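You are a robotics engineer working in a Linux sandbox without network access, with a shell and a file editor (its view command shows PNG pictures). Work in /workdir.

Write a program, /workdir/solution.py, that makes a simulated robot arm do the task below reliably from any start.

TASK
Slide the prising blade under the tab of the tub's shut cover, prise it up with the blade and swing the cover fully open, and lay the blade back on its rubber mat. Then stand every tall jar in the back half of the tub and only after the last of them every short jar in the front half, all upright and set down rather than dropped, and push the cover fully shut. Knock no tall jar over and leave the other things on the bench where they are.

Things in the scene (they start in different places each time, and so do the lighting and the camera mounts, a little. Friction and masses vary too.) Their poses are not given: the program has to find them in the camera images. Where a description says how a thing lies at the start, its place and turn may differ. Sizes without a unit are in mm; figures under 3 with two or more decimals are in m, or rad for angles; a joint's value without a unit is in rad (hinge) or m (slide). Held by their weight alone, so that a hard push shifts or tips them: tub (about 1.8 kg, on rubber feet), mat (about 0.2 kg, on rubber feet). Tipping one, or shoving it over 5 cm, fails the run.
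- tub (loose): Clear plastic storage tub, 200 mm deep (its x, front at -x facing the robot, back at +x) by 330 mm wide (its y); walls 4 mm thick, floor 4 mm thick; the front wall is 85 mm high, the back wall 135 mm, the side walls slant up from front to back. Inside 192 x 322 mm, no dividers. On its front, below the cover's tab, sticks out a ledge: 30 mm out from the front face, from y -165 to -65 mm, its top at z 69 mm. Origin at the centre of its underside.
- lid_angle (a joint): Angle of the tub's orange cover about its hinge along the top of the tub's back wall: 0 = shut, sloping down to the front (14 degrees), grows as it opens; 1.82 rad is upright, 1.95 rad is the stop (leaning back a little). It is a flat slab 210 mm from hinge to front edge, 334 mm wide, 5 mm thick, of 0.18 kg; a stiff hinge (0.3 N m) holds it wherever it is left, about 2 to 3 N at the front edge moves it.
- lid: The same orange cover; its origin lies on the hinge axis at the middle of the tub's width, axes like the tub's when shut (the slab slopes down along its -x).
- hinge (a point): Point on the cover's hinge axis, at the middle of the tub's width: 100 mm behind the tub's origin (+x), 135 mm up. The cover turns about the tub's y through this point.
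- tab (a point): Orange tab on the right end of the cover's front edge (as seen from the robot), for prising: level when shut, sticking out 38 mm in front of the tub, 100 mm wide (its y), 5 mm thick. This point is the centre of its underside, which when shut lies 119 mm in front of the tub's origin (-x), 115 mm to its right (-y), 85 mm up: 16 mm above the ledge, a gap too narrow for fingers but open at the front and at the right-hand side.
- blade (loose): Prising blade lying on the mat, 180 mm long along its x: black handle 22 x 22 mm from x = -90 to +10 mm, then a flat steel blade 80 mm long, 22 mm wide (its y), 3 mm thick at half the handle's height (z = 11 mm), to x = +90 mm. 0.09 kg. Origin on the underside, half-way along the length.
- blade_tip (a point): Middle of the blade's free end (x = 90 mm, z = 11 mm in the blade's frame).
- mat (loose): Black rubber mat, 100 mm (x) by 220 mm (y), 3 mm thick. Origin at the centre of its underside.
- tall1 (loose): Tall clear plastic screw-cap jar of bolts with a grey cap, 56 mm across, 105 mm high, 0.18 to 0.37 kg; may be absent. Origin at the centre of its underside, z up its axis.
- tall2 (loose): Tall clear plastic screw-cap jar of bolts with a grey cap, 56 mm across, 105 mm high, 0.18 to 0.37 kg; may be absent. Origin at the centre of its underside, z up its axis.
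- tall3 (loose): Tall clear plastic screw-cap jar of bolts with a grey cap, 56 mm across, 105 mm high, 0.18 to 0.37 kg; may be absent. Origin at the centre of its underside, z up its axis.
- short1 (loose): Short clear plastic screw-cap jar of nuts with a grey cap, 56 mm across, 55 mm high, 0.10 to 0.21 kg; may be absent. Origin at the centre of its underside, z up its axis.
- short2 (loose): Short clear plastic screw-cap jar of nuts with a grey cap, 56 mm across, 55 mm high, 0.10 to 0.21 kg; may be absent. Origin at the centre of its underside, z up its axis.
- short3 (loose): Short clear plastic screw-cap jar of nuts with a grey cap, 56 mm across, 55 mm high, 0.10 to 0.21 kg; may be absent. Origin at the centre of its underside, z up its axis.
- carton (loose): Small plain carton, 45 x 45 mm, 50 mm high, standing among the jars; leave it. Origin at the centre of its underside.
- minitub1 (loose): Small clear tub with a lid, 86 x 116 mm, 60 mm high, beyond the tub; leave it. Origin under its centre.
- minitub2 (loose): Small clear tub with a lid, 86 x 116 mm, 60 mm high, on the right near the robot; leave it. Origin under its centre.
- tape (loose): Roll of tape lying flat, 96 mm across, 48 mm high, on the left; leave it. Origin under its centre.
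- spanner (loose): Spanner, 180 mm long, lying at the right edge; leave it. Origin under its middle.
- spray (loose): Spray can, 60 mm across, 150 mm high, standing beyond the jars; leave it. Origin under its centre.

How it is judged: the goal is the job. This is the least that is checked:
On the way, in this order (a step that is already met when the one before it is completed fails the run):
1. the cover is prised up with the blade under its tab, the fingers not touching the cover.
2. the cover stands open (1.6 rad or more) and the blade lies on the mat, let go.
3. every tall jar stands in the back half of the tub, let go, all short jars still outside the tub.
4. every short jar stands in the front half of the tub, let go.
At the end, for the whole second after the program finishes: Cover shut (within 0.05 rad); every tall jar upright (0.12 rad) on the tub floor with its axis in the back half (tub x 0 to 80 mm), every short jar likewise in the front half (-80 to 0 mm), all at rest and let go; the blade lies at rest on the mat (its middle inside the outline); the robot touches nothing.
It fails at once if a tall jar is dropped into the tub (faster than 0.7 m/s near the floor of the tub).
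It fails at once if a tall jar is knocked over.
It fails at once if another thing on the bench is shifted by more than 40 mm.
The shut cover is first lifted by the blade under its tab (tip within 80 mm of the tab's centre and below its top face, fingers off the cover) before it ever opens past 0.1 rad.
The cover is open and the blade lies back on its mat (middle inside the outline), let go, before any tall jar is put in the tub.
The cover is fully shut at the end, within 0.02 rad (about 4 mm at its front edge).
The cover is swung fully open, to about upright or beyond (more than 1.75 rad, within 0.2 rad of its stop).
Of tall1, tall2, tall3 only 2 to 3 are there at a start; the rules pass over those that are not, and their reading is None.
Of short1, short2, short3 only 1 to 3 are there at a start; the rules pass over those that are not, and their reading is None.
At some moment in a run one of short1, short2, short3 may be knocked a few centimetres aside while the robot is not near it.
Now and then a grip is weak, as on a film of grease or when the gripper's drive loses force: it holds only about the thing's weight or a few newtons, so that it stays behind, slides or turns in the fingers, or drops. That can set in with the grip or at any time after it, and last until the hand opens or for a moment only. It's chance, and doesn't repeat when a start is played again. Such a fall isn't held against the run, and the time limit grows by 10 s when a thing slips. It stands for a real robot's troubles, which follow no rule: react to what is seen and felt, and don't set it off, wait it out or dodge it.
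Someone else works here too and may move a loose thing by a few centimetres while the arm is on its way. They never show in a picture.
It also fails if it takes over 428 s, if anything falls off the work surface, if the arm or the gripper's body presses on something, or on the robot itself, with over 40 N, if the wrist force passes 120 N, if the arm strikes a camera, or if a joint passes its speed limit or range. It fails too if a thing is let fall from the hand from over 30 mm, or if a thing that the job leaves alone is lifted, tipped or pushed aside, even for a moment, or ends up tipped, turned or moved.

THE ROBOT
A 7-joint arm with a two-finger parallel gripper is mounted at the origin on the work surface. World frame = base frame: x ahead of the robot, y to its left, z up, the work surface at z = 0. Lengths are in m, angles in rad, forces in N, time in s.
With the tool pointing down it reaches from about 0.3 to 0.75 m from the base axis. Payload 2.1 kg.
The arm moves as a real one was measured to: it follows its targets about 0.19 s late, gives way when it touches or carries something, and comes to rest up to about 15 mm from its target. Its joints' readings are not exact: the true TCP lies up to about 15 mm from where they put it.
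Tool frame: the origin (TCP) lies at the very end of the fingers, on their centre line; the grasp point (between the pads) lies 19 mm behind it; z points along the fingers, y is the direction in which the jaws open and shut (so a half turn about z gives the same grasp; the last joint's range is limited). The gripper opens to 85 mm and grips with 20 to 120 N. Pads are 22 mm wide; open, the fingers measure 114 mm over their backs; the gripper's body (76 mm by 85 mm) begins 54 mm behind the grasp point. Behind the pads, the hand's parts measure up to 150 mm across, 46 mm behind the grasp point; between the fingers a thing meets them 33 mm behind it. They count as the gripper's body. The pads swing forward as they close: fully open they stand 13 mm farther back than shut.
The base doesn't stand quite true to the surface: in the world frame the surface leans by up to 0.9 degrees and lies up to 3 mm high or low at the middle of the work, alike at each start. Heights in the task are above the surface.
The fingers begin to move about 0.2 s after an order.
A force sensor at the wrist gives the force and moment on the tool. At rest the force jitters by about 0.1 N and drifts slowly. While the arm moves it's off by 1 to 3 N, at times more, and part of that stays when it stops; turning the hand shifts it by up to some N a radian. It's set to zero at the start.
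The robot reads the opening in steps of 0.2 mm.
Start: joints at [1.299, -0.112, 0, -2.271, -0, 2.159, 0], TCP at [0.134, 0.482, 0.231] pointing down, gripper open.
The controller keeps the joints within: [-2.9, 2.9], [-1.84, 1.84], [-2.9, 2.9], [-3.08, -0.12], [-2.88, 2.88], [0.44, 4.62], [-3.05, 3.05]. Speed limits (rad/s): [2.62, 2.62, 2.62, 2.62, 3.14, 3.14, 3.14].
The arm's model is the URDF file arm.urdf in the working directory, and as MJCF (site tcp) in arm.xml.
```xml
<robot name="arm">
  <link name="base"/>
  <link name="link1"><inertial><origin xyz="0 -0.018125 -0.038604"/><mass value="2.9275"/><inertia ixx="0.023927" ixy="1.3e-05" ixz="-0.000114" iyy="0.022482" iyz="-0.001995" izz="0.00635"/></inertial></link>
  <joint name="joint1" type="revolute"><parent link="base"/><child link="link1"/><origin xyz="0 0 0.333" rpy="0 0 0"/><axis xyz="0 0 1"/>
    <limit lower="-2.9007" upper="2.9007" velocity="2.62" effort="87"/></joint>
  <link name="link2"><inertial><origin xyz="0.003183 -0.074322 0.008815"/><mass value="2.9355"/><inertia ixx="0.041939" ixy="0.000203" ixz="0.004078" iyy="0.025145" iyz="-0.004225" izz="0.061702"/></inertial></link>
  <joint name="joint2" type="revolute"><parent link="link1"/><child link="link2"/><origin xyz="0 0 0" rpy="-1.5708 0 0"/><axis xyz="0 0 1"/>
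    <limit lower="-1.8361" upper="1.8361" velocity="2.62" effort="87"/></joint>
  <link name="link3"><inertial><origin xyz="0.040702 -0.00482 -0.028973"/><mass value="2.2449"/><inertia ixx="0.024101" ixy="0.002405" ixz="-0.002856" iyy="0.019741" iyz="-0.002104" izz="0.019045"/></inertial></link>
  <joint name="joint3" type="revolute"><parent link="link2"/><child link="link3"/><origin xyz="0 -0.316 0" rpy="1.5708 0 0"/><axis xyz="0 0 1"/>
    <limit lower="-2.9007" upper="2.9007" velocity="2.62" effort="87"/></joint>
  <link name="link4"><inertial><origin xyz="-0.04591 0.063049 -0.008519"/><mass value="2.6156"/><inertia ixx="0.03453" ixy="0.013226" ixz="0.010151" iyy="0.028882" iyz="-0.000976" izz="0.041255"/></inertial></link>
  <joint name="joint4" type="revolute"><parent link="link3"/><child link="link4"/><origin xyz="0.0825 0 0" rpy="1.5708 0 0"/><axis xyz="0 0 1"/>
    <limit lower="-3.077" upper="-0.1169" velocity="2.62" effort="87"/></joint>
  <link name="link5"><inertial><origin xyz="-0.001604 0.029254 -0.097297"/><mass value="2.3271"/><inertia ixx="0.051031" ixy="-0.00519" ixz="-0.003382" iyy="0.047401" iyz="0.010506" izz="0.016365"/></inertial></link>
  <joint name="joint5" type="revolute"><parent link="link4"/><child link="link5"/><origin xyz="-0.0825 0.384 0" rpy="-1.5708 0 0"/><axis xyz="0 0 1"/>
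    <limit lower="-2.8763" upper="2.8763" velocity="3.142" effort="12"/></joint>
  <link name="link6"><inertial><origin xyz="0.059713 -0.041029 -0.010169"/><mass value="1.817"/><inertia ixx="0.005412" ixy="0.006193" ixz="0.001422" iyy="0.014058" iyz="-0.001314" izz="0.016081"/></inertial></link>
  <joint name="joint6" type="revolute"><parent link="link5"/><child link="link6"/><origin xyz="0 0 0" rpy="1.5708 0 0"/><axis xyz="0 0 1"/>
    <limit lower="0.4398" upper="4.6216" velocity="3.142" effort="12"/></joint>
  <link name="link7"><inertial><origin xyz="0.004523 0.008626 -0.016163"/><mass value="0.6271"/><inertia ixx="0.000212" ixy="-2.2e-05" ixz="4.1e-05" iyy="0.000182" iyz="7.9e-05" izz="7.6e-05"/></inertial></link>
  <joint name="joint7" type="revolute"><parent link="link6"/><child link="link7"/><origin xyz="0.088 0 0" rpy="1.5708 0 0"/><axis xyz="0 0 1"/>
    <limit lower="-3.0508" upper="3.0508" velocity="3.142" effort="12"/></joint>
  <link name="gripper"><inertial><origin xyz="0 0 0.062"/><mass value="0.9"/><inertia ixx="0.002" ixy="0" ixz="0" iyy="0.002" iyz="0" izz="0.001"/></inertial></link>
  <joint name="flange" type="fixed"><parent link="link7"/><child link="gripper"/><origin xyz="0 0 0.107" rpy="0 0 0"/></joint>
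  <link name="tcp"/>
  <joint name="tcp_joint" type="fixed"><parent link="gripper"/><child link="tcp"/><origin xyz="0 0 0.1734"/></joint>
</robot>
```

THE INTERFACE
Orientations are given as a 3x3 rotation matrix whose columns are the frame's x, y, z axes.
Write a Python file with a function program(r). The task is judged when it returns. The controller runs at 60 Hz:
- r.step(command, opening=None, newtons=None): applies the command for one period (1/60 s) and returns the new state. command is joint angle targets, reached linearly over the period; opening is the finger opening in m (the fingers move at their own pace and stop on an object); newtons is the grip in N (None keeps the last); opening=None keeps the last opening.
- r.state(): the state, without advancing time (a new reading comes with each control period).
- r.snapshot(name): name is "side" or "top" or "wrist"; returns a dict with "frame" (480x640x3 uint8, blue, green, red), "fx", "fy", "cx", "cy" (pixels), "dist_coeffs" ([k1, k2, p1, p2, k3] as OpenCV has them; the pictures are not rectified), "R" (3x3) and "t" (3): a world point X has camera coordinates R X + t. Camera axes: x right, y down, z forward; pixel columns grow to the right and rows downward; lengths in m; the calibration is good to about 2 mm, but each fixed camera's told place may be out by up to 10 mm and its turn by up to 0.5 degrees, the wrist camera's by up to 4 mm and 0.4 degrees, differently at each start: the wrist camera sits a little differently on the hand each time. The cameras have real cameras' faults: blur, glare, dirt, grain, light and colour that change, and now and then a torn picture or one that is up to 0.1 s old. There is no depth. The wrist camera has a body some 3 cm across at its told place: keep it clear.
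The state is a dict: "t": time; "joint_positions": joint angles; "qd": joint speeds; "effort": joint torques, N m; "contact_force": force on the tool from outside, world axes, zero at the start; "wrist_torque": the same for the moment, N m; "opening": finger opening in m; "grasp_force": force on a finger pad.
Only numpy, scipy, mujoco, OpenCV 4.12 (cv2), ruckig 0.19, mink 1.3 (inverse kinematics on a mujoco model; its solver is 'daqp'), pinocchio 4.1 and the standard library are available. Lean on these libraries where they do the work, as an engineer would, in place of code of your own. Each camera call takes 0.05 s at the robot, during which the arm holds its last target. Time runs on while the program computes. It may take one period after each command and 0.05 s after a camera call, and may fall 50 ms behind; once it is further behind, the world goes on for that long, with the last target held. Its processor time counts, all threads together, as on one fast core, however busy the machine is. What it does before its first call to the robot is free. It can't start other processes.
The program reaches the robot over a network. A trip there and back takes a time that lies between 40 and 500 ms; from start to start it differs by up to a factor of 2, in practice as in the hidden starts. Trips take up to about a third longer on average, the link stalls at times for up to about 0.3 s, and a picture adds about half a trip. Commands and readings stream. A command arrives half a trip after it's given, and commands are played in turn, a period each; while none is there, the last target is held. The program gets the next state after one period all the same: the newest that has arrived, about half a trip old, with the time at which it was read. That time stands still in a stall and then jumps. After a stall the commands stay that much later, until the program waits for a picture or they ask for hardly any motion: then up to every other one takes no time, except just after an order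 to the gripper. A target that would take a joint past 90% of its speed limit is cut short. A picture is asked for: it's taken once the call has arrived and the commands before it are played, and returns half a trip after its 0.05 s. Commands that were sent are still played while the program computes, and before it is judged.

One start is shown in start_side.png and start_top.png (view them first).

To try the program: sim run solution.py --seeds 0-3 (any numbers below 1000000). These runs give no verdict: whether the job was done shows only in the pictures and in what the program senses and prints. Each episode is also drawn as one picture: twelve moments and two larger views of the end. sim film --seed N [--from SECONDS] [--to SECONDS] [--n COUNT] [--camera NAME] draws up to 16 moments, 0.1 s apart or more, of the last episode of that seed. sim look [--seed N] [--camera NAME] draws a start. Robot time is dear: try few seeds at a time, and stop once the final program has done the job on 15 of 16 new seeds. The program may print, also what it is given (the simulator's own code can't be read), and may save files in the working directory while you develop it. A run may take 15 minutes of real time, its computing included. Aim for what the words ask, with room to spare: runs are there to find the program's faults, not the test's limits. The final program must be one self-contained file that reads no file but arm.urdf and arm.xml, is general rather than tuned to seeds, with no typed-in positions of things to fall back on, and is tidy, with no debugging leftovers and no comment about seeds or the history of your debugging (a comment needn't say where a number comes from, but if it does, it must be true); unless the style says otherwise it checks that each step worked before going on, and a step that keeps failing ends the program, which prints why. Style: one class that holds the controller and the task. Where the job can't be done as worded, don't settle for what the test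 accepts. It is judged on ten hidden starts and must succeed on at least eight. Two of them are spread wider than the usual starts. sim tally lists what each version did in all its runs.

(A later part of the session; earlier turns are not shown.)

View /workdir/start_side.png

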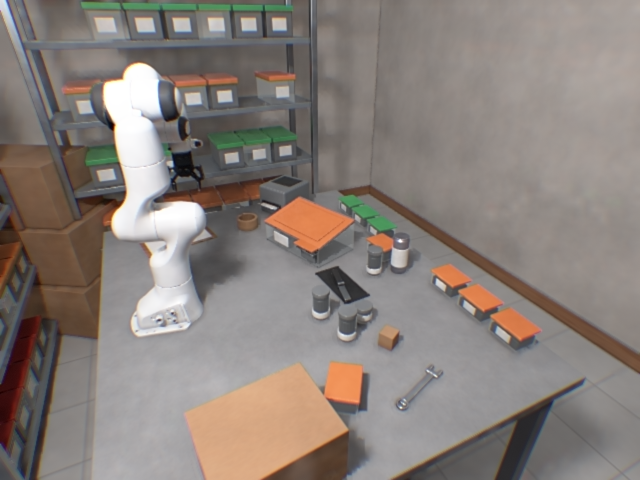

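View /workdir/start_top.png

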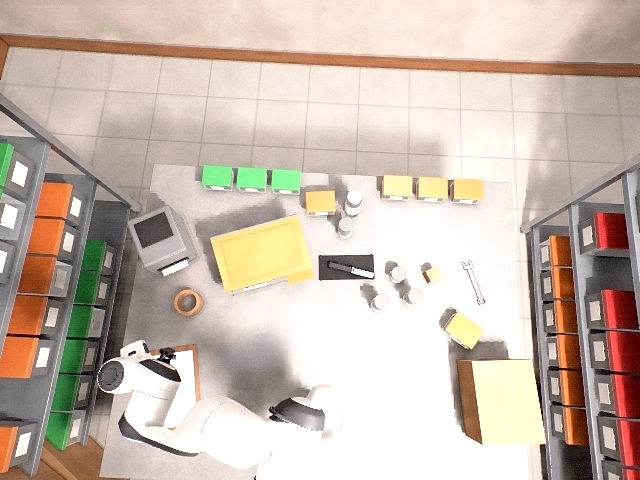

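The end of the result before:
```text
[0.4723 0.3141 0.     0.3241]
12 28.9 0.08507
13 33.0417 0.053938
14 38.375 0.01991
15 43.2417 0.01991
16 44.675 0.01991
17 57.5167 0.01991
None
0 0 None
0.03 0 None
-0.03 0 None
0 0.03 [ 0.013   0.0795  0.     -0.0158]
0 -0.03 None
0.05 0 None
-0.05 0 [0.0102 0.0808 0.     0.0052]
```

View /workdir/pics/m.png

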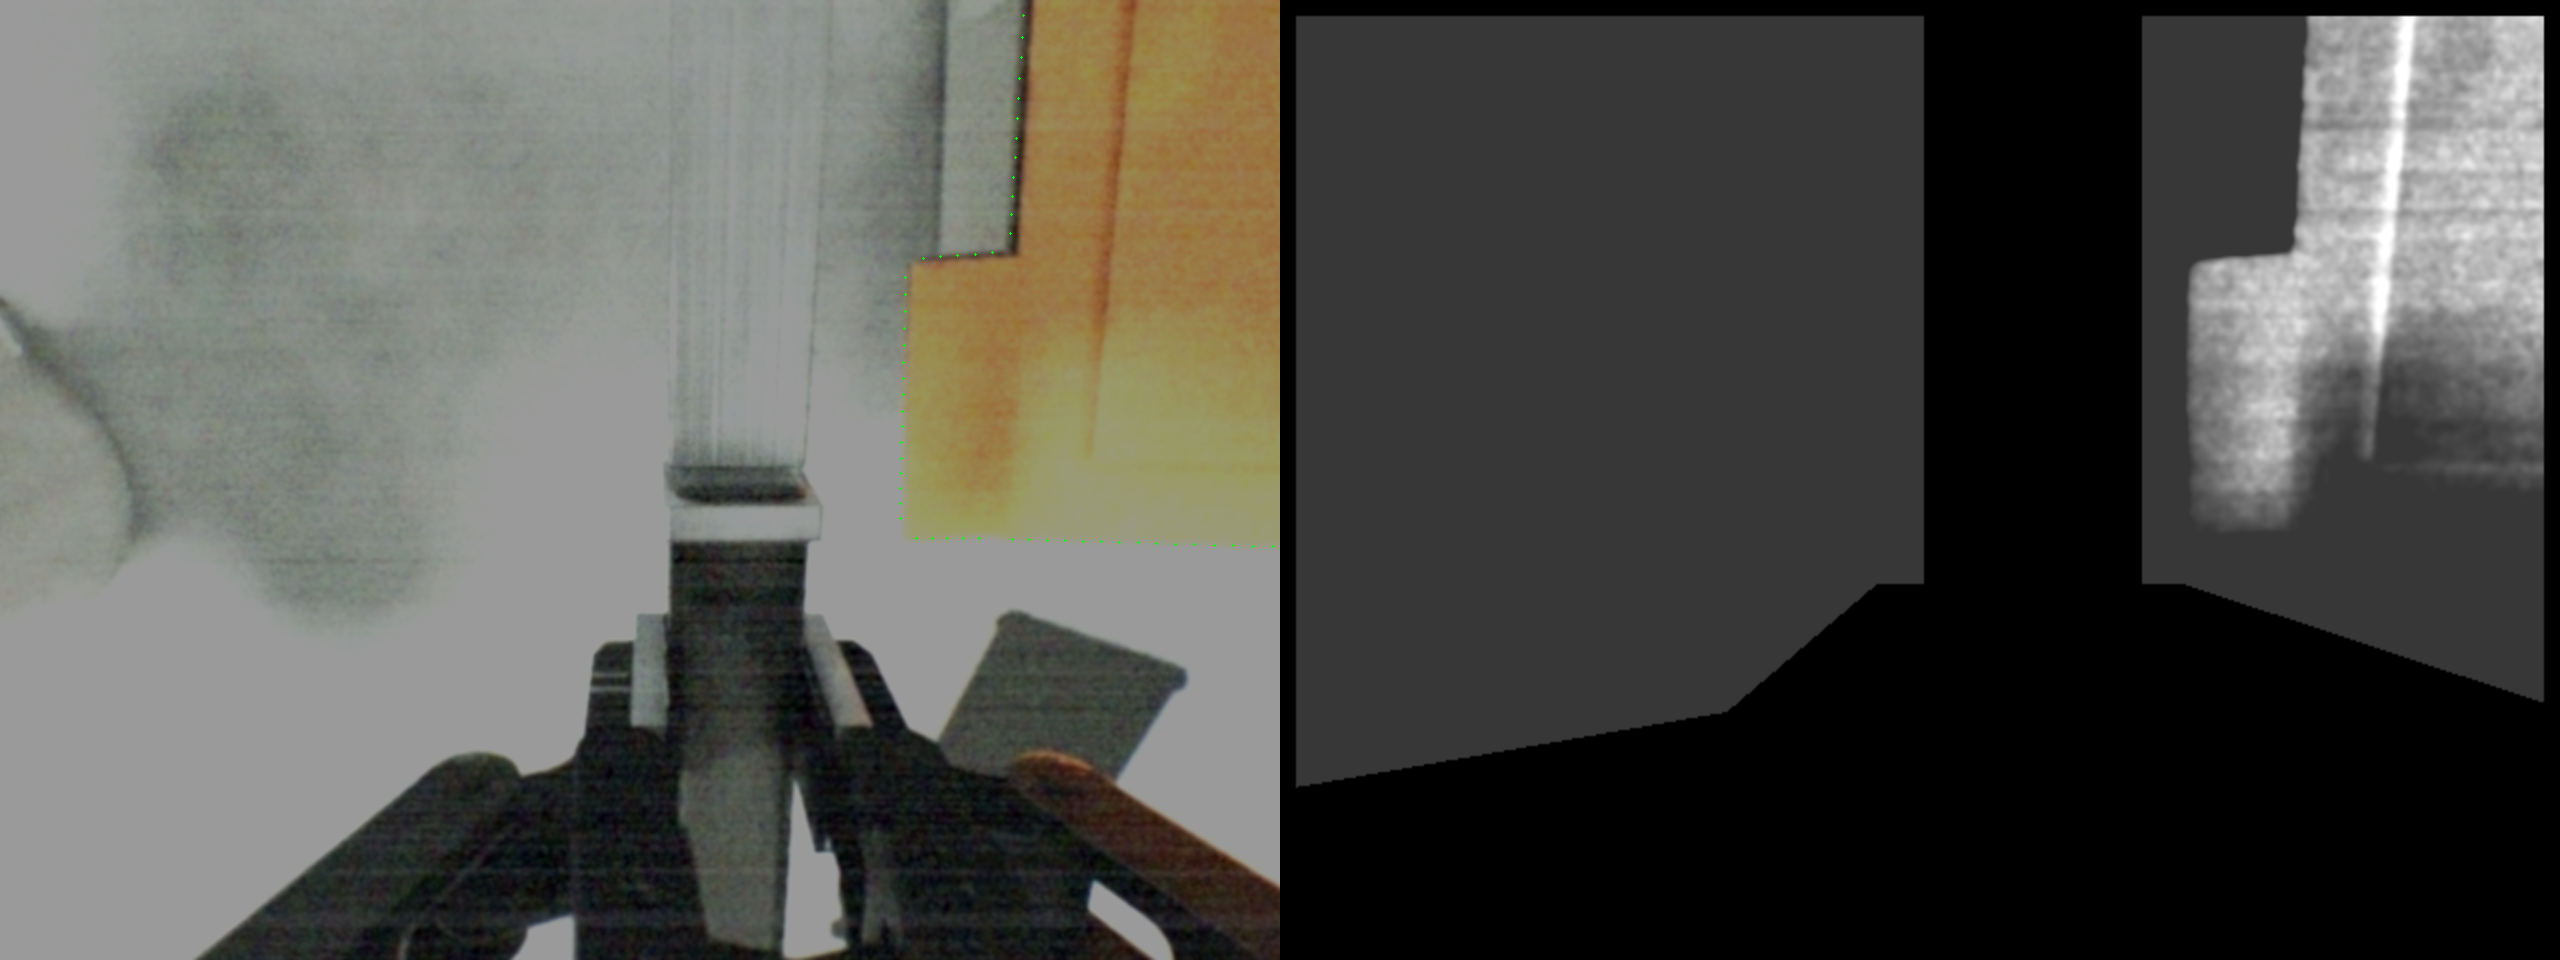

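```bash
cd /workdir && cat > dev/t17.py <<'E'
import pickle,numpy as np
allv=[]
for k in list(range(13,37))+[41]:
    try: L,P=pickle.load(open(f'data/r{k}.pkl','rb'))
    except Exception: continue
    s=[(p['frame'][:300,:,1]>=250).mean() for p in P]; allv+=s
    print(k,[(i,round(P[i]['state']['t'],1),round(float(x),2),int(P[i]['frame'].mean())) for i,x in enumerate(s) if x>.12])
print(np.percentile(allv,[50,75,90,95,99]),len(allv))
L,P=pickle.load(open('data/r41.pkl','rb')); print([(round(p['state']['t'],1),int(p['frame'].mean())) for p in P])
L,P=pickle.load(open('data/r14.pkl','rb')); print([(round(p['state']['t'],1),int(p['frame'].mean())) for p in P])
E
python dev/t17.py; python dev/pics.py 41 30 66
```

View /workdir/pics/m.png

```text
13 []
14 []
15 []
16 []
17 []
18 []
19 []
21 []
22 []
23 []
24 []
25 []
26 []
27 []
28 [(14, 37.8, 0.13, 152)]
29 []
30 []
31 []
32 []
33 []
34 []
35 []
36 []
41 [(0, 0.5, 0.26, 172), (1, 3.6, 0.37, 191), (2, 5.4, 0.39, 193), (3, 7.1, 0.46, 198), (4, 9.0, 0.35, 193), (5, 11.0, 0.6, 201), (6, 12.9, 0.31, 190), (7, 14.8, 0.53, 198), (8, 16.8, 0.33, 196), (9, 18.9, 0.36, 197), (10, 20.4, 0.49, 198), (11, 22.5, 0.52, 197), (12, 28.9, 0.76, 198), (13, 33.0, 0.71, 198), (14, 38.4, 0.64, 185), (15, 43.2, 0.33, 199), (16, 44.7, 0.33, 190), (17, 57.5, 0.24, 174), (18, 60.9, 0.44, 194), (19, 64.7, 0.41, 187), (20, 67.7, 0.62, 197), (21, 76.0, 0.49, 201), (22, 80.8, 0.32, 187)]
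[0.         0.00189583 0.02368438 0.07451875 0.48858375] 805
[(0.5, 172), (3.6, 191), (5.4, 193), (7.1, 198), (9.0, 193), (11.0, 201), (12.9, 190), (14.8, 198), (16.8, 196), (18.9, 197), (20.4, 198), (22.5, 197), (28.9, 198), (33.0, 198), (38.4, 185), (43.2, 199), (44.7, 190), (57.5, 174), (60.9, 194), (64.7, 187), (67.7, 197), (76.0, 201), (80.8, 187)]
[(0.6, 120), (3.7, 121), (5.5, 120), (7.3, 129), (9.2, 121), (11.2, 140), (13.1, 121), (15.0, 131), (17.1, 122), (19.2, 124), (20.8, 137), (22.9, 121), (29.8, 143), (33.3, 152), (39.0, 150), (42.3, 140), (55.8, 128), (59.4, 132), (63.2, 135), (66.3, 145), (74.5, 142), (78.3, 118), (82.3, 130), (83.8, 136), (85.9, 140), (94.5, 125), (105.1, 120), (109.3, 120), (111.5, 128), (120.4, 126), (131.7, 120), (135.6, 127), (137.7, 126), (146.2, 127), (156.7, 121), (161.0, 129), (163.4, 137), (172.1, 127), (182.3, 123), (186.3, 137), (188.5, 125), (190.9, 132), (199.0, 127), (209.8, 122), (212.7, 131), (214.5, 132), (216.4, 123), (218.3, 125), (222.1, 121), (235.3, 119)]
```

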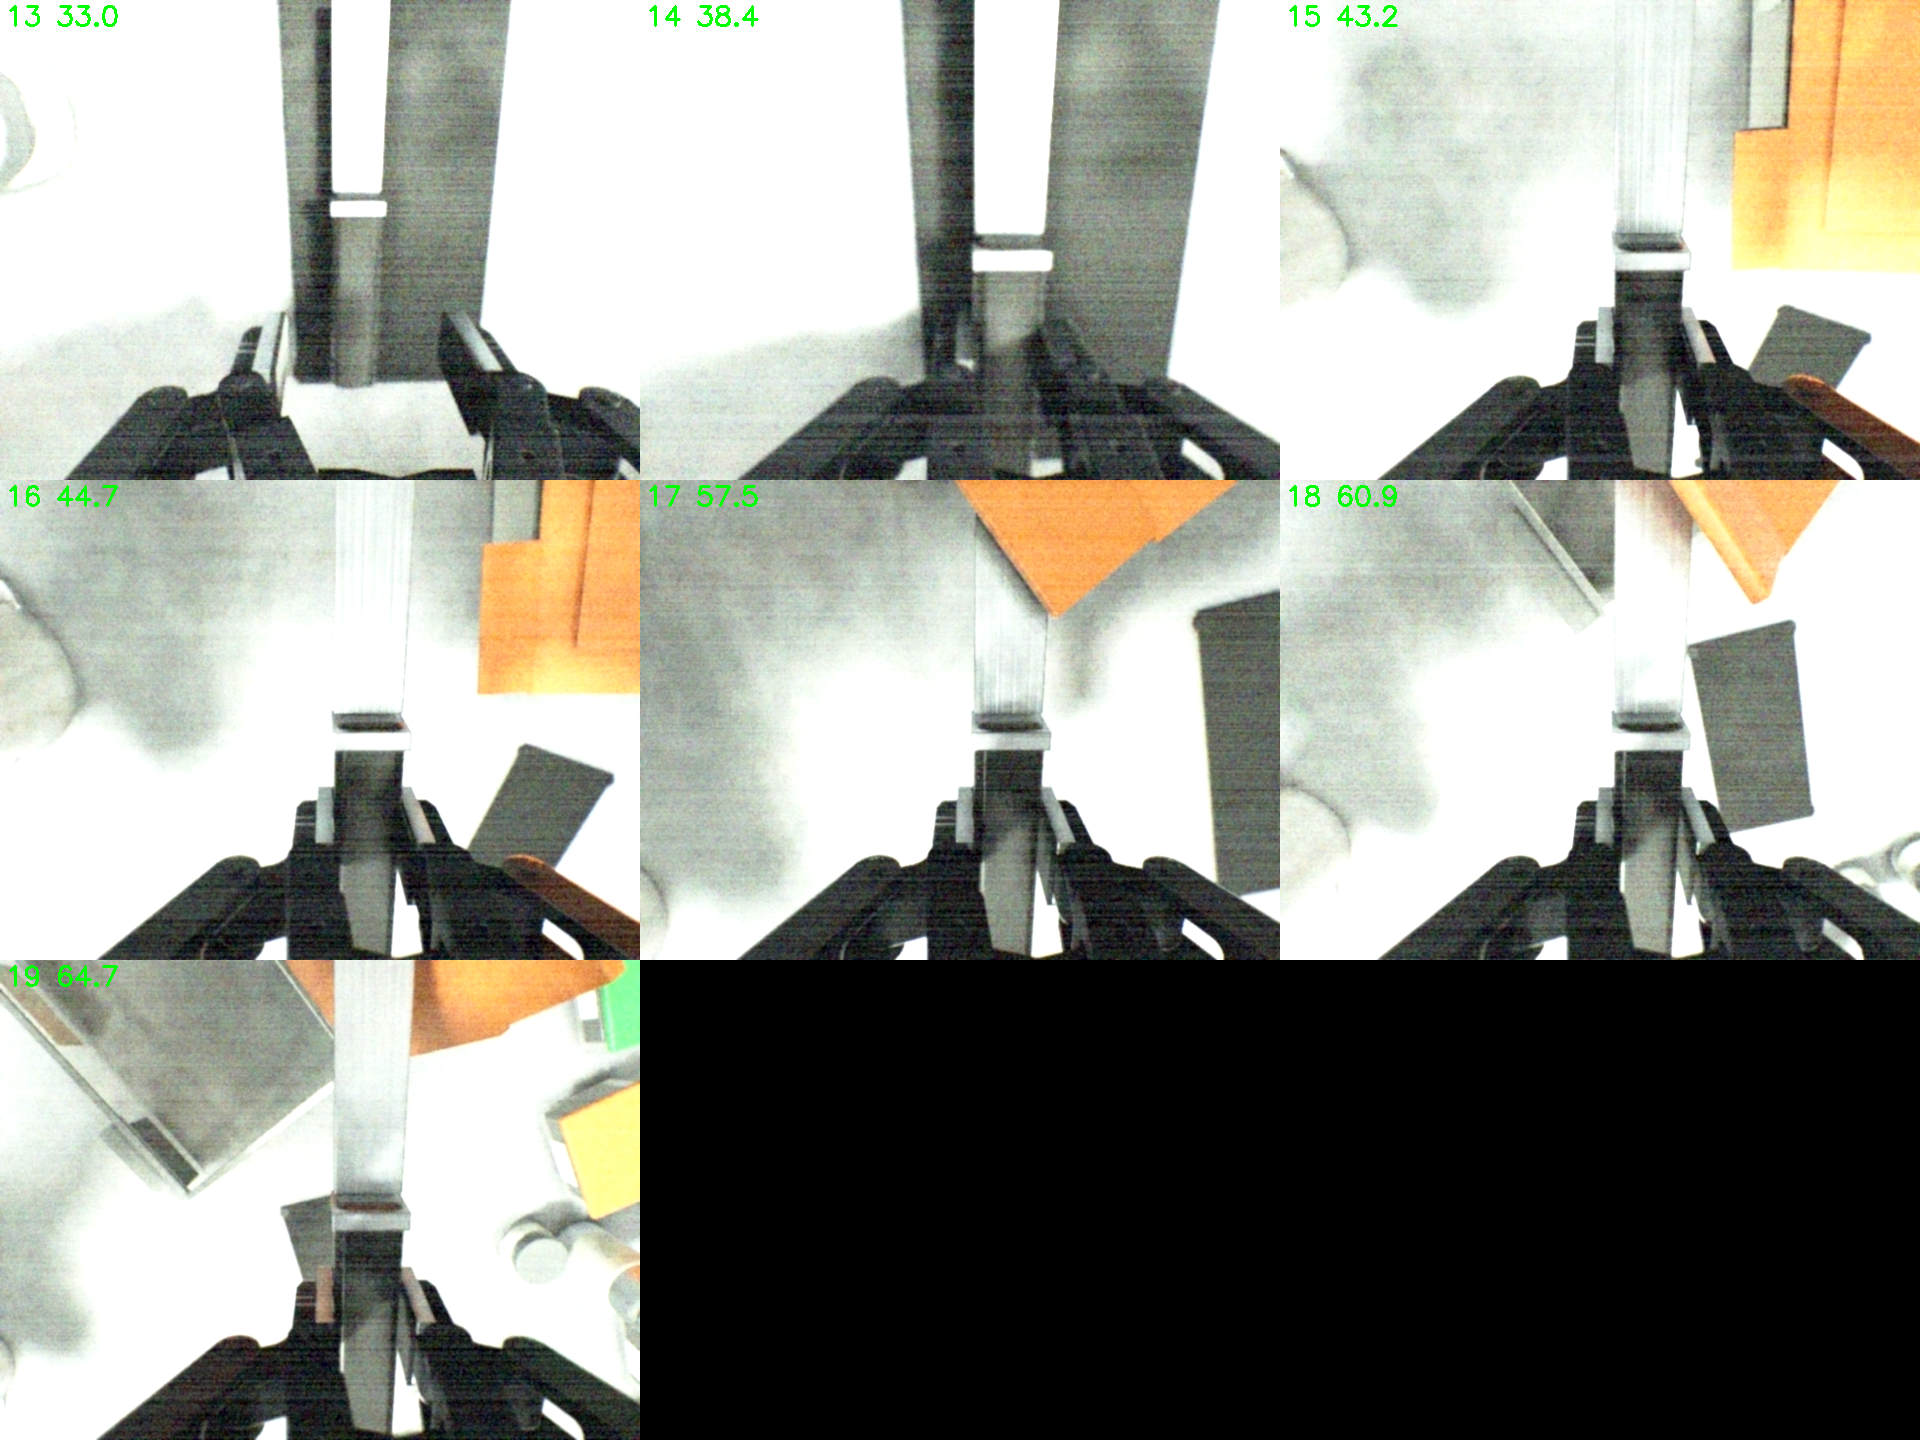

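```bash
cd /workdir && mkdir -p snaps && cat > dev/snap.py <<'E'
import numpy as np,cv2
def program(r):
    f=r.snapshot('wrist')['frame']; g=f[:300].astype(np.float32)
    noise=np.median(np.abs(g-cv2.blur(g,(5,5)))); k=int(f.sum())%1000000
    cv2.imwrite(f'snaps/{k}.png',f)
    print('STAT',k,int(f.mean()),round(float((f[:300,:,1]>=250).mean()),2),round(float(noise),2),np.median(g.reshape(-1,3),0))
E
sim run dev/snap.py --seeds 600-679 | grep -e '^seed.*ran' -e STAT | paste - - | awk '{$3=$4=$5=$6=$7=$8=$9=$10=$11=$12=$13=""; print}' > dev/snap.txt; sort -k5 -n dev/snap.txt | awk '{print}'
```

```text
seed 600:           
seed 601:           
seed 602:           
seed 603:           
seed 604:           
seed 605:           
seed 606:           
seed 607:           
seed 608:           
seed 609:           
seed 610:           
seed 611:           
seed 612:           
seed 613:           
seed 614:           
seed 615:           
seed 616:           
seed 617:           
seed 618:           
seed 619:           
seed 620:           
seed 621:           
seed 622:           
seed 623:           
seed 624:           
seed 625:           
seed 626:           
seed 627:           
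seed 628:           
seed 629:           
seed 630:           
seed 631:           
seed 632:           
seed 633:           
seed 634:            100.]
seed 635:           
seed 636:           
seed 637:           
seed 638:           
seed 639:           
seed 640:           
seed 641:           
seed 642:           
seed 643:           
seed 644:           
seed 645:           
seed 646:           
seed 647:           
seed 648:           
seed 649:           
seed 650:           
seed 651:           
seed 652:           
seed 653:            103.]
seed 654:           
seed 655:           
seed 656:           
seed 657:           
seed 658:            104.]
seed 659:           
seed 660:           
seed 661:           
seed 662:           
seed 663:           
seed 664:           
seed 665:           
seed 666:           
seed 667:           
seed 668:           
seed 669:           
seed 670:           
seed 671:           
seed 672:           
seed 673:            100.]
seed 674:           
seed 675:           
seed 676:           
seed 677:           
seed 678:           
seed 679:
```

```bash
cd /workdir && python - <<'E'
import glob,os,cv2,numpy as np
F=sorted(glob.glob('snaps/*.png'),key=os.path.getmtime); R=[]
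for i,n in enumerate(F):
    f=cv2.imread(n); g=f[:300].astype(np.float32)
    R.append((600+i,n,int(f.mean()),round(float((f[:300,:,1]>=250).mean()),2),round(float(np.mean(np.abs(g-cv2.blur(g,(5,5))))),2),np.median(g.reshape(-1,3),0)))
R.sort(key=lambda r:r[2]); print(len(R)); print([r[2] for r in R])
for r in R[:5]+R[-6:]: print(r)
print(sorted(r[4] for r in R))
N=sorted(R,key=lambda r:-r[4])[:4]; print(N)
S=R[:4]+R[-4:]+N
cv2.imwrite('pics/m.png',np.vstack([np.hstack([cv2.resize(cv2.imread(r[1]),(480,360)) for r in S[i:i+4]]) for i in (0,4,8)]))
E
python dev/pics.py 41 5 30 >/dev/null 2>&1 && cp pics/m.png pics/w.png; python - <<'E'
import glob,os,cv2,numpy as np
os.chdir('/workdir')
F=sorted(glob.glob('snaps/*.png'),key=lambda n:cv2.imread(n).mean()); S=F[:4]+F[-8:]
cv2.imwrite('pics/m.png',np.vstack([np.hstack([cv2.resize(cv2.imread(r),(480,360)) for r in S[i:i+4]]) for i in (0,4,8)]))
E
```

View /workdir/pics/m.png

View /workdir/pics/w.png

```text
80
[58, 58, 60, 60, 61, 62, 63, 65, 68, 68, 69, 70, 72, 72, 72, 73, 73, 79, 81, 84, 85, 86, 87, 88, 89, 93, 93, 96, 96, 96, 96, 97, 99, 99, 99, 101, 101, 102, 102, 104, 104, 105, 105, 106, 106, 106, 107, 108, 109, 110, 110, 111, 111, 112, 113, 114, 115, 116, 116, 118, 119, 120, 122, 122, 123, 124, 135, 139, 139, 141, 142, 144, 145, 147, 154, 154, 162, 170, 181, 190]
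(618, 'snaps/852452.png', 58, 0.0, 1.28, array([68., 72., 74.], dtype=float32))
(657, 'snaps/950384.png', 58, 0.0, 1.28, array([61., 66., 63.], dtype=float32))
(607, 'snaps/59117.png', 60, 0.0, 1.31, array([65., 67., 70.], dtype=float32))
(623, 'snaps/791880.png', 60, 0.0, 1.28, array([67., 68., 69.], dtype=float32))
(627, 'snaps/609209.png', 61, 0.0, 1.33, array([54., 60., 62.], dtype=float32))
(631, 'snaps/792462.png', 154, 0.16, 1.1, array([186., 183., 187.], dtype=float32))
(641, 'snaps/575722.png', 154, 0.24, 1.04, array([173., 178., 179.], dtype=float32))
(676, 'snaps/789748.png', 162, 0.2, 1.18, array([179., 187., 202.], dtype=float32))
(662, 'snaps/85139.png', 170, 0.21, 1.19, array([211., 200., 202.], dtype=float32))
(675, 'snaps/817219.png', 181, 0.25, 1.16, array([225., 229., 225.], dtype=float32))
(669, 'snaps/222663.png', 190, 0.25, 0.96, array([232., 230., 231.], dtype=float32))
[0.96, 1.04, 1.07, 1.1, 1.12, 1.12, 1.14, 1.15, 1.15, 1.16, 1.16, 1.16, 1.18, 1.18, 1.18, 1.18, 1.18, 1.19, 1.19, 1.19, 1.2, 1.2, 1.2, 1.21, 1.21, 1.21, 1.21, 1.21, 1.21, 1.22, 1.22, 1.22, 1.22, 1.23, 1.23, 1.23, 1.23, 1.23, 1.23, 1.23, 1.24, 1.24, 1.24, 1.24, 1.24, 1.24, 1.24, 1.24, 1.25, 1.25, 1.25, 1.26, 1.26, 1.26, 1.26, 1.26, 1.27, 1.27, 1.27, 1.27, 1.28, 1.28, 1.28, 1.28, 1.29, 1.29, 1.29, 1.3, 1.3, 1.3, 1.31, 1.32, 1.32, 1.33, 1.35, 1.35, 1.51, 1.58, 1.81, 2.3]
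[(673, 'snaps/819941.png', 101, 0.0, 2.3, array([125., 126., 122.], dtype=float32)), (658, 'snaps/761297.png', 93, 0.0, 1.81, array([ 99., 102., 104.], dtype=float32)), (633, 'snaps/752863.png', 106, 0.0, 1.58, array([120., 119., 124.], dtype=float32)), (634, 'snaps/406509.png', 85, 0.0, 1.51, array([ 99.,  98., 100.], dtype=float32))]
```

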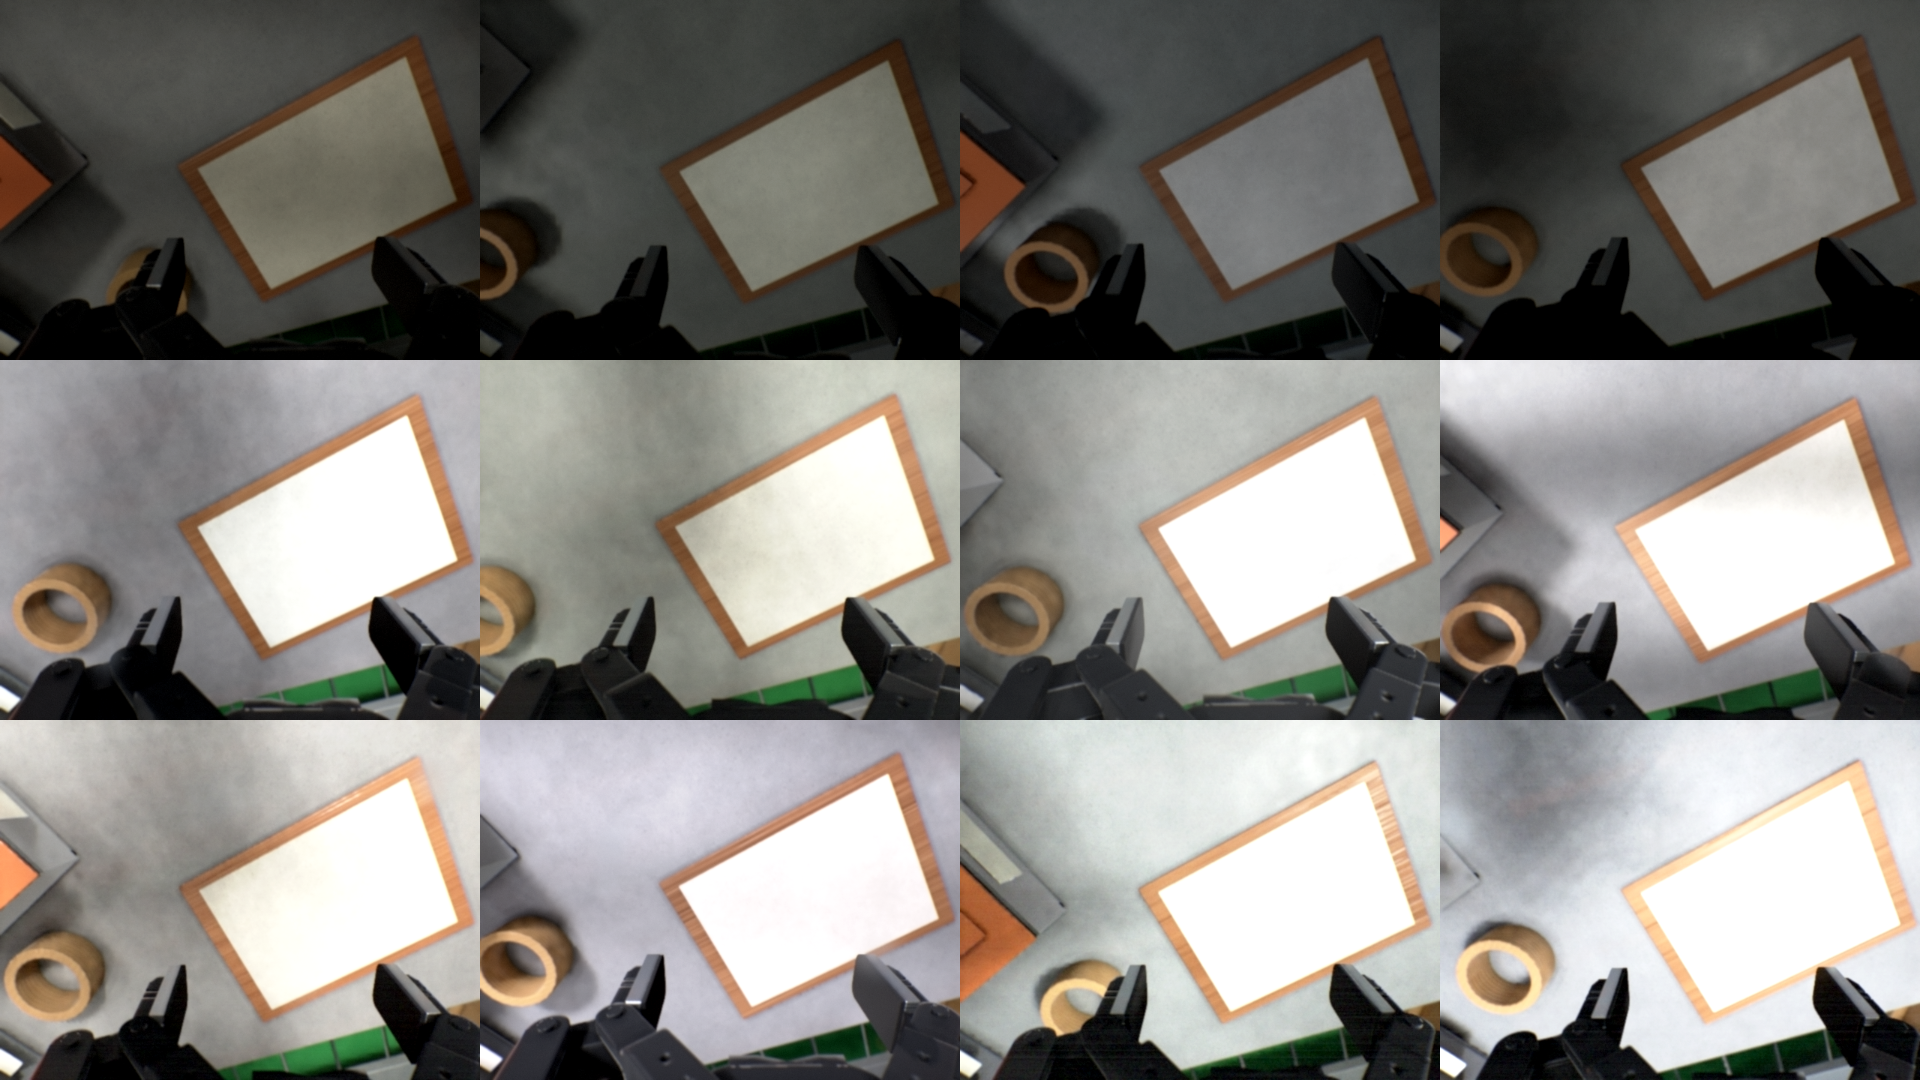

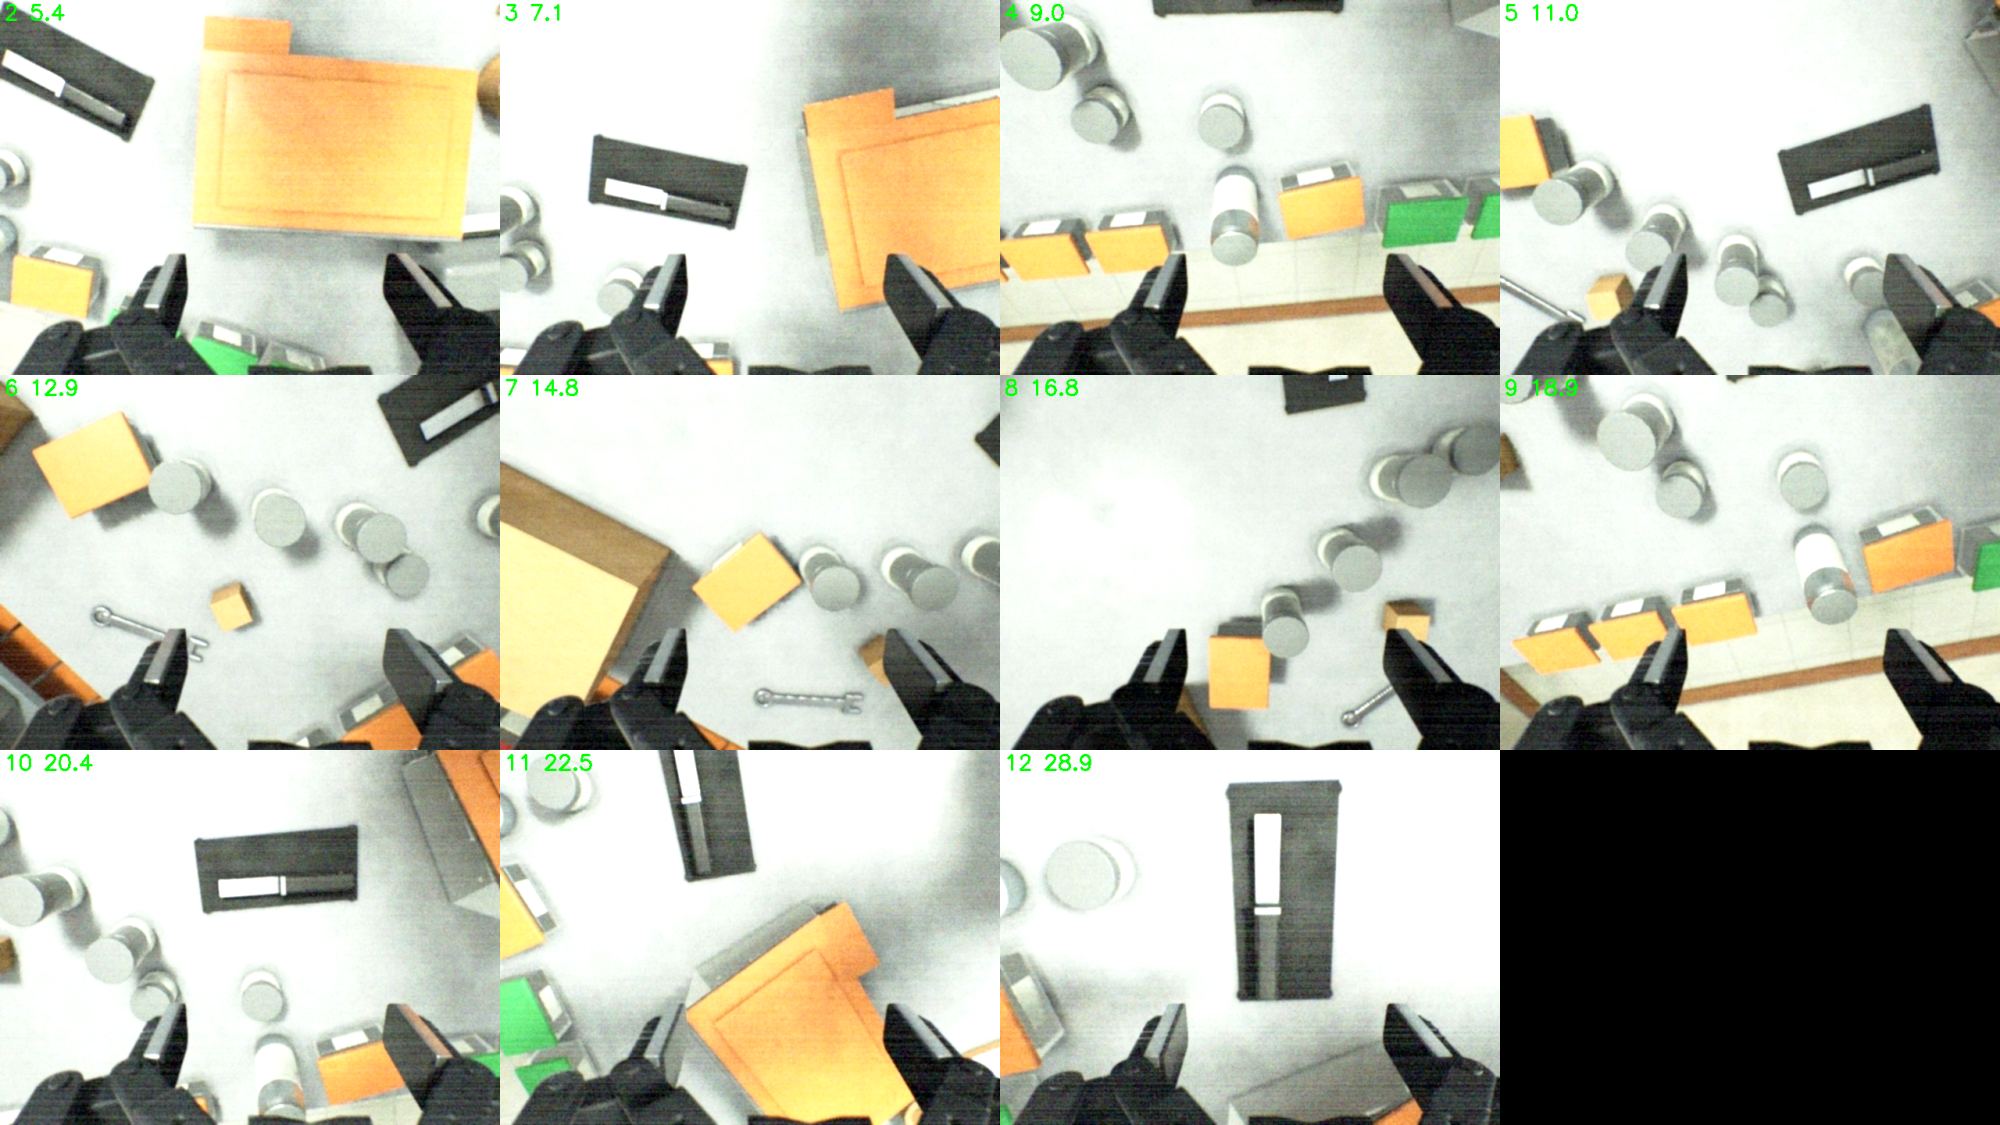

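```bash
cd /workdir && python - <<'E'
s=open('solution.py').read()
def rep(a,b,n=1):
    global s
    assert s.count(a)==n,(a,s.count(a))
    s=s.replace(a,b)
rep('''    image = cv2.log(cv2.GaussianBlur(frame.astype(np.float32), (0, 0), 1.0) + float(0.15 * frame.mean() + 1))
''','''    smooth = cv2.GaussianBlur(frame.astype(np.float32), (0, 0), 1.0)
    blue, green, red = cv2.split(cv2.log(smooth + float(0.15 * frame.mean() + 1)))
    # Overexposed orange turns yellow; where red is clipped it is restored from green and blue.
    clipped = np.clip((smooth[..., 2] - 230) / 15, 0, 1)
    image = cv2.merge([blue, green, red + clipped * np.maximum(green + 1.3 * (green - blue) - red, 0)])
''')
rep('''        if support > 0.55 and min(on_edge[COVER_ACROSS].sum(), on_edge[~COVER_ACROSS].sum()) >= 5:
''','''        both_ways = min(on_edge[COVER_ACROSS].sum(), on_edge[~COVER_ACROSS].sum()) >= 5
        if support > 0.55 and both_ways and np.linalg.norm(fit[:2] - tub[:2]) < 0.065:
''')
open('solution.py','w').write(s)
E
python dev/t16.py; cat > dev/t18.py <<'E'
from off import *
# every picture in which the cover is measurable: normal against artificially overexposed, start off by 30 mm
rng=np.random.default_rng(0)
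for k in (13,14,15,19,34):
    T,V,P=replay(k); out=[]
    for i in range(12,len(P)):
        o=P[i]['state']['opening']; sh=BLADE_SHADE if o<.03 else JAR_SHADE if o<.06 else None
        def mk(g):
            f=np.clip(P[i]['frame']*g+rng.normal(0,4*(g>1),P[i]['frame'].shape),0,255).astype(np.uint8)
            v=make_view(dict(P[i],frame=f),o,sh); v.q=V[i].q; T.aim(v); return v
        p=local(T.tub,T.tool(V[i].q)[0]); 
        if p[2]<.235 or abs(p[1])>.14 or (sh is BLADE_SHADE and p[0]>-.15): continue
        ang=0 if sh is BLADE_SHADE or i==len(P)-1 and k!=34 else 1.95
        a=find_cover(mk(1.),T.tub,ang,True)
        if a is None: out.append((i,'none')); continue
        d=rng.normal(size=2); d*=.03/np.linalg.norm(d)
        b=find_cover(mk(215/P[i]['frame'].mean()),a[0]+np.r_[d,0,0],ang,True)
        out.append((i,None if b is None else round(1000*float(np.linalg.norm((a[0]-b[0])[:2])),1)))
    print(k,out)
E
python dev/t18.py; sim run dev/snap.py --seeds 617-619,661-663,668-670,674-677 | grep -e '^seed.*ran' -e STAT | cut -c1-60 | paste - -
```

View /workdir/pics/m.png

```text
[0.4731 0.3153 0.     0.3266]
12 28.9 0.08507
13 33.0417 0.053938
14 38.375 0.01991
15 43.2417 0.01991
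16 44.675 0.01991
17 57.5167 0.01991
(array([0.4755, 0.3155, 0.    , 0.3247]), 0)
0 0 [ 0.0024  0.0003  0.     -0.0019]
0.03 0 [ 0.005  -0.0003  0.     -0.0186]
-0.03 0 [ 0.005  -0.0003  0.     -0.0186]
0 0.03 [ 0.005  -0.0003  0.     -0.0186]
0 -0.03 [ 0.005  -0.0003  0.     -0.0186]
0.05 0 [ 0.005  -0.0003  0.     -0.0186]
-0.05 0 [ 0.005  -0.0003  0.     -0.0186]
13 [(15, 1.9), (21, 1.7), (24, 0.2), (25, 0.4), (28, 1.5), (29, 0.5), (30, 35.4), (36, 3.9), (37, 0.5), (41, 2.6), (42, 0.6), (43, 35.2), (47, 0.4), (48, 0.6)]
14 [(15, 1.7), (21, 3.1), (25, 2.2), (26, 2.1), (29, 2.1), (30, 2.1), (33, 2.1), (34, 2.0), (37, 2.1), (38, 2.0), (42, 2.0), (43, 2.0), (48, 3.1), (49, 2.1)]
15 [(18, 1.3), (24, 0.6), (27, 0.0), (28, 0.0), (33, 0.1), (34, 0.1), (46, 0.1), (47, 0.1), (52, 0.3), (53, 1.8)]
19 [(15, 1.2), (21, 1.2), (26, 0.4), (27, 0.1), (32, 2.3), (33, 0.9), (36, 2.2), (37, 0.8), (40, 1.7), (41, 0.8), (47, 2.2), (48, 0.7), (53, 0.3), (54, 1.5)]
34 [(18, 0.3), (24, 0.8)]
seed 617: ran (1.62 s)	    STAT 309321 116 0.0 0.88 [144. 143. 141.]
seed 618: ran (1.79 s)	    STAT 852452 58 0.0 1.0 [68. 72. 74.]
seed 619: ran (1.73 s)	    STAT 580486 104 0.0 0.92 [110. 117. 109.]
seed 661: ran (1.69 s)	    STAT 410401 123 0.0 0.88 [140. 132. 132.]
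seed 662: ran (1.63 s)	    STAT 85139 170 0.21 0.68 [211. 200. 202.]
seed 663: ran (1.67 s)	    STAT 716373 99 0.0 0.92 [121. 119. 114.]
seed 668: ran (1.72 s)	    STAT 766008 119 0.05 0.8 [129. 134. 136.]
seed 669: ran (1.72 s)	    STAT 222663 190 0.25 0.56 [232. 230. 231.]
seed 670: ran (1.61 s)	    STAT 614888 109 0.0 0.92 [128. 121. 115.]
seed 674: ran (1.72 s)	    STAT 920465 110 0.0 0.96 [125. 124. 122.]
seed 675: ran (1.72 s)	    STAT 817219 181 0.25 0.64 [225. 229. 225.]
seed 676: ran (1.61 s)	    STAT 789748 162 0.2 0.72 [179. 187. 202.]
seed 677: ran (1.71 s)	    STAT 913026 106 0.0 0.96 [122. 118. 115.]
```

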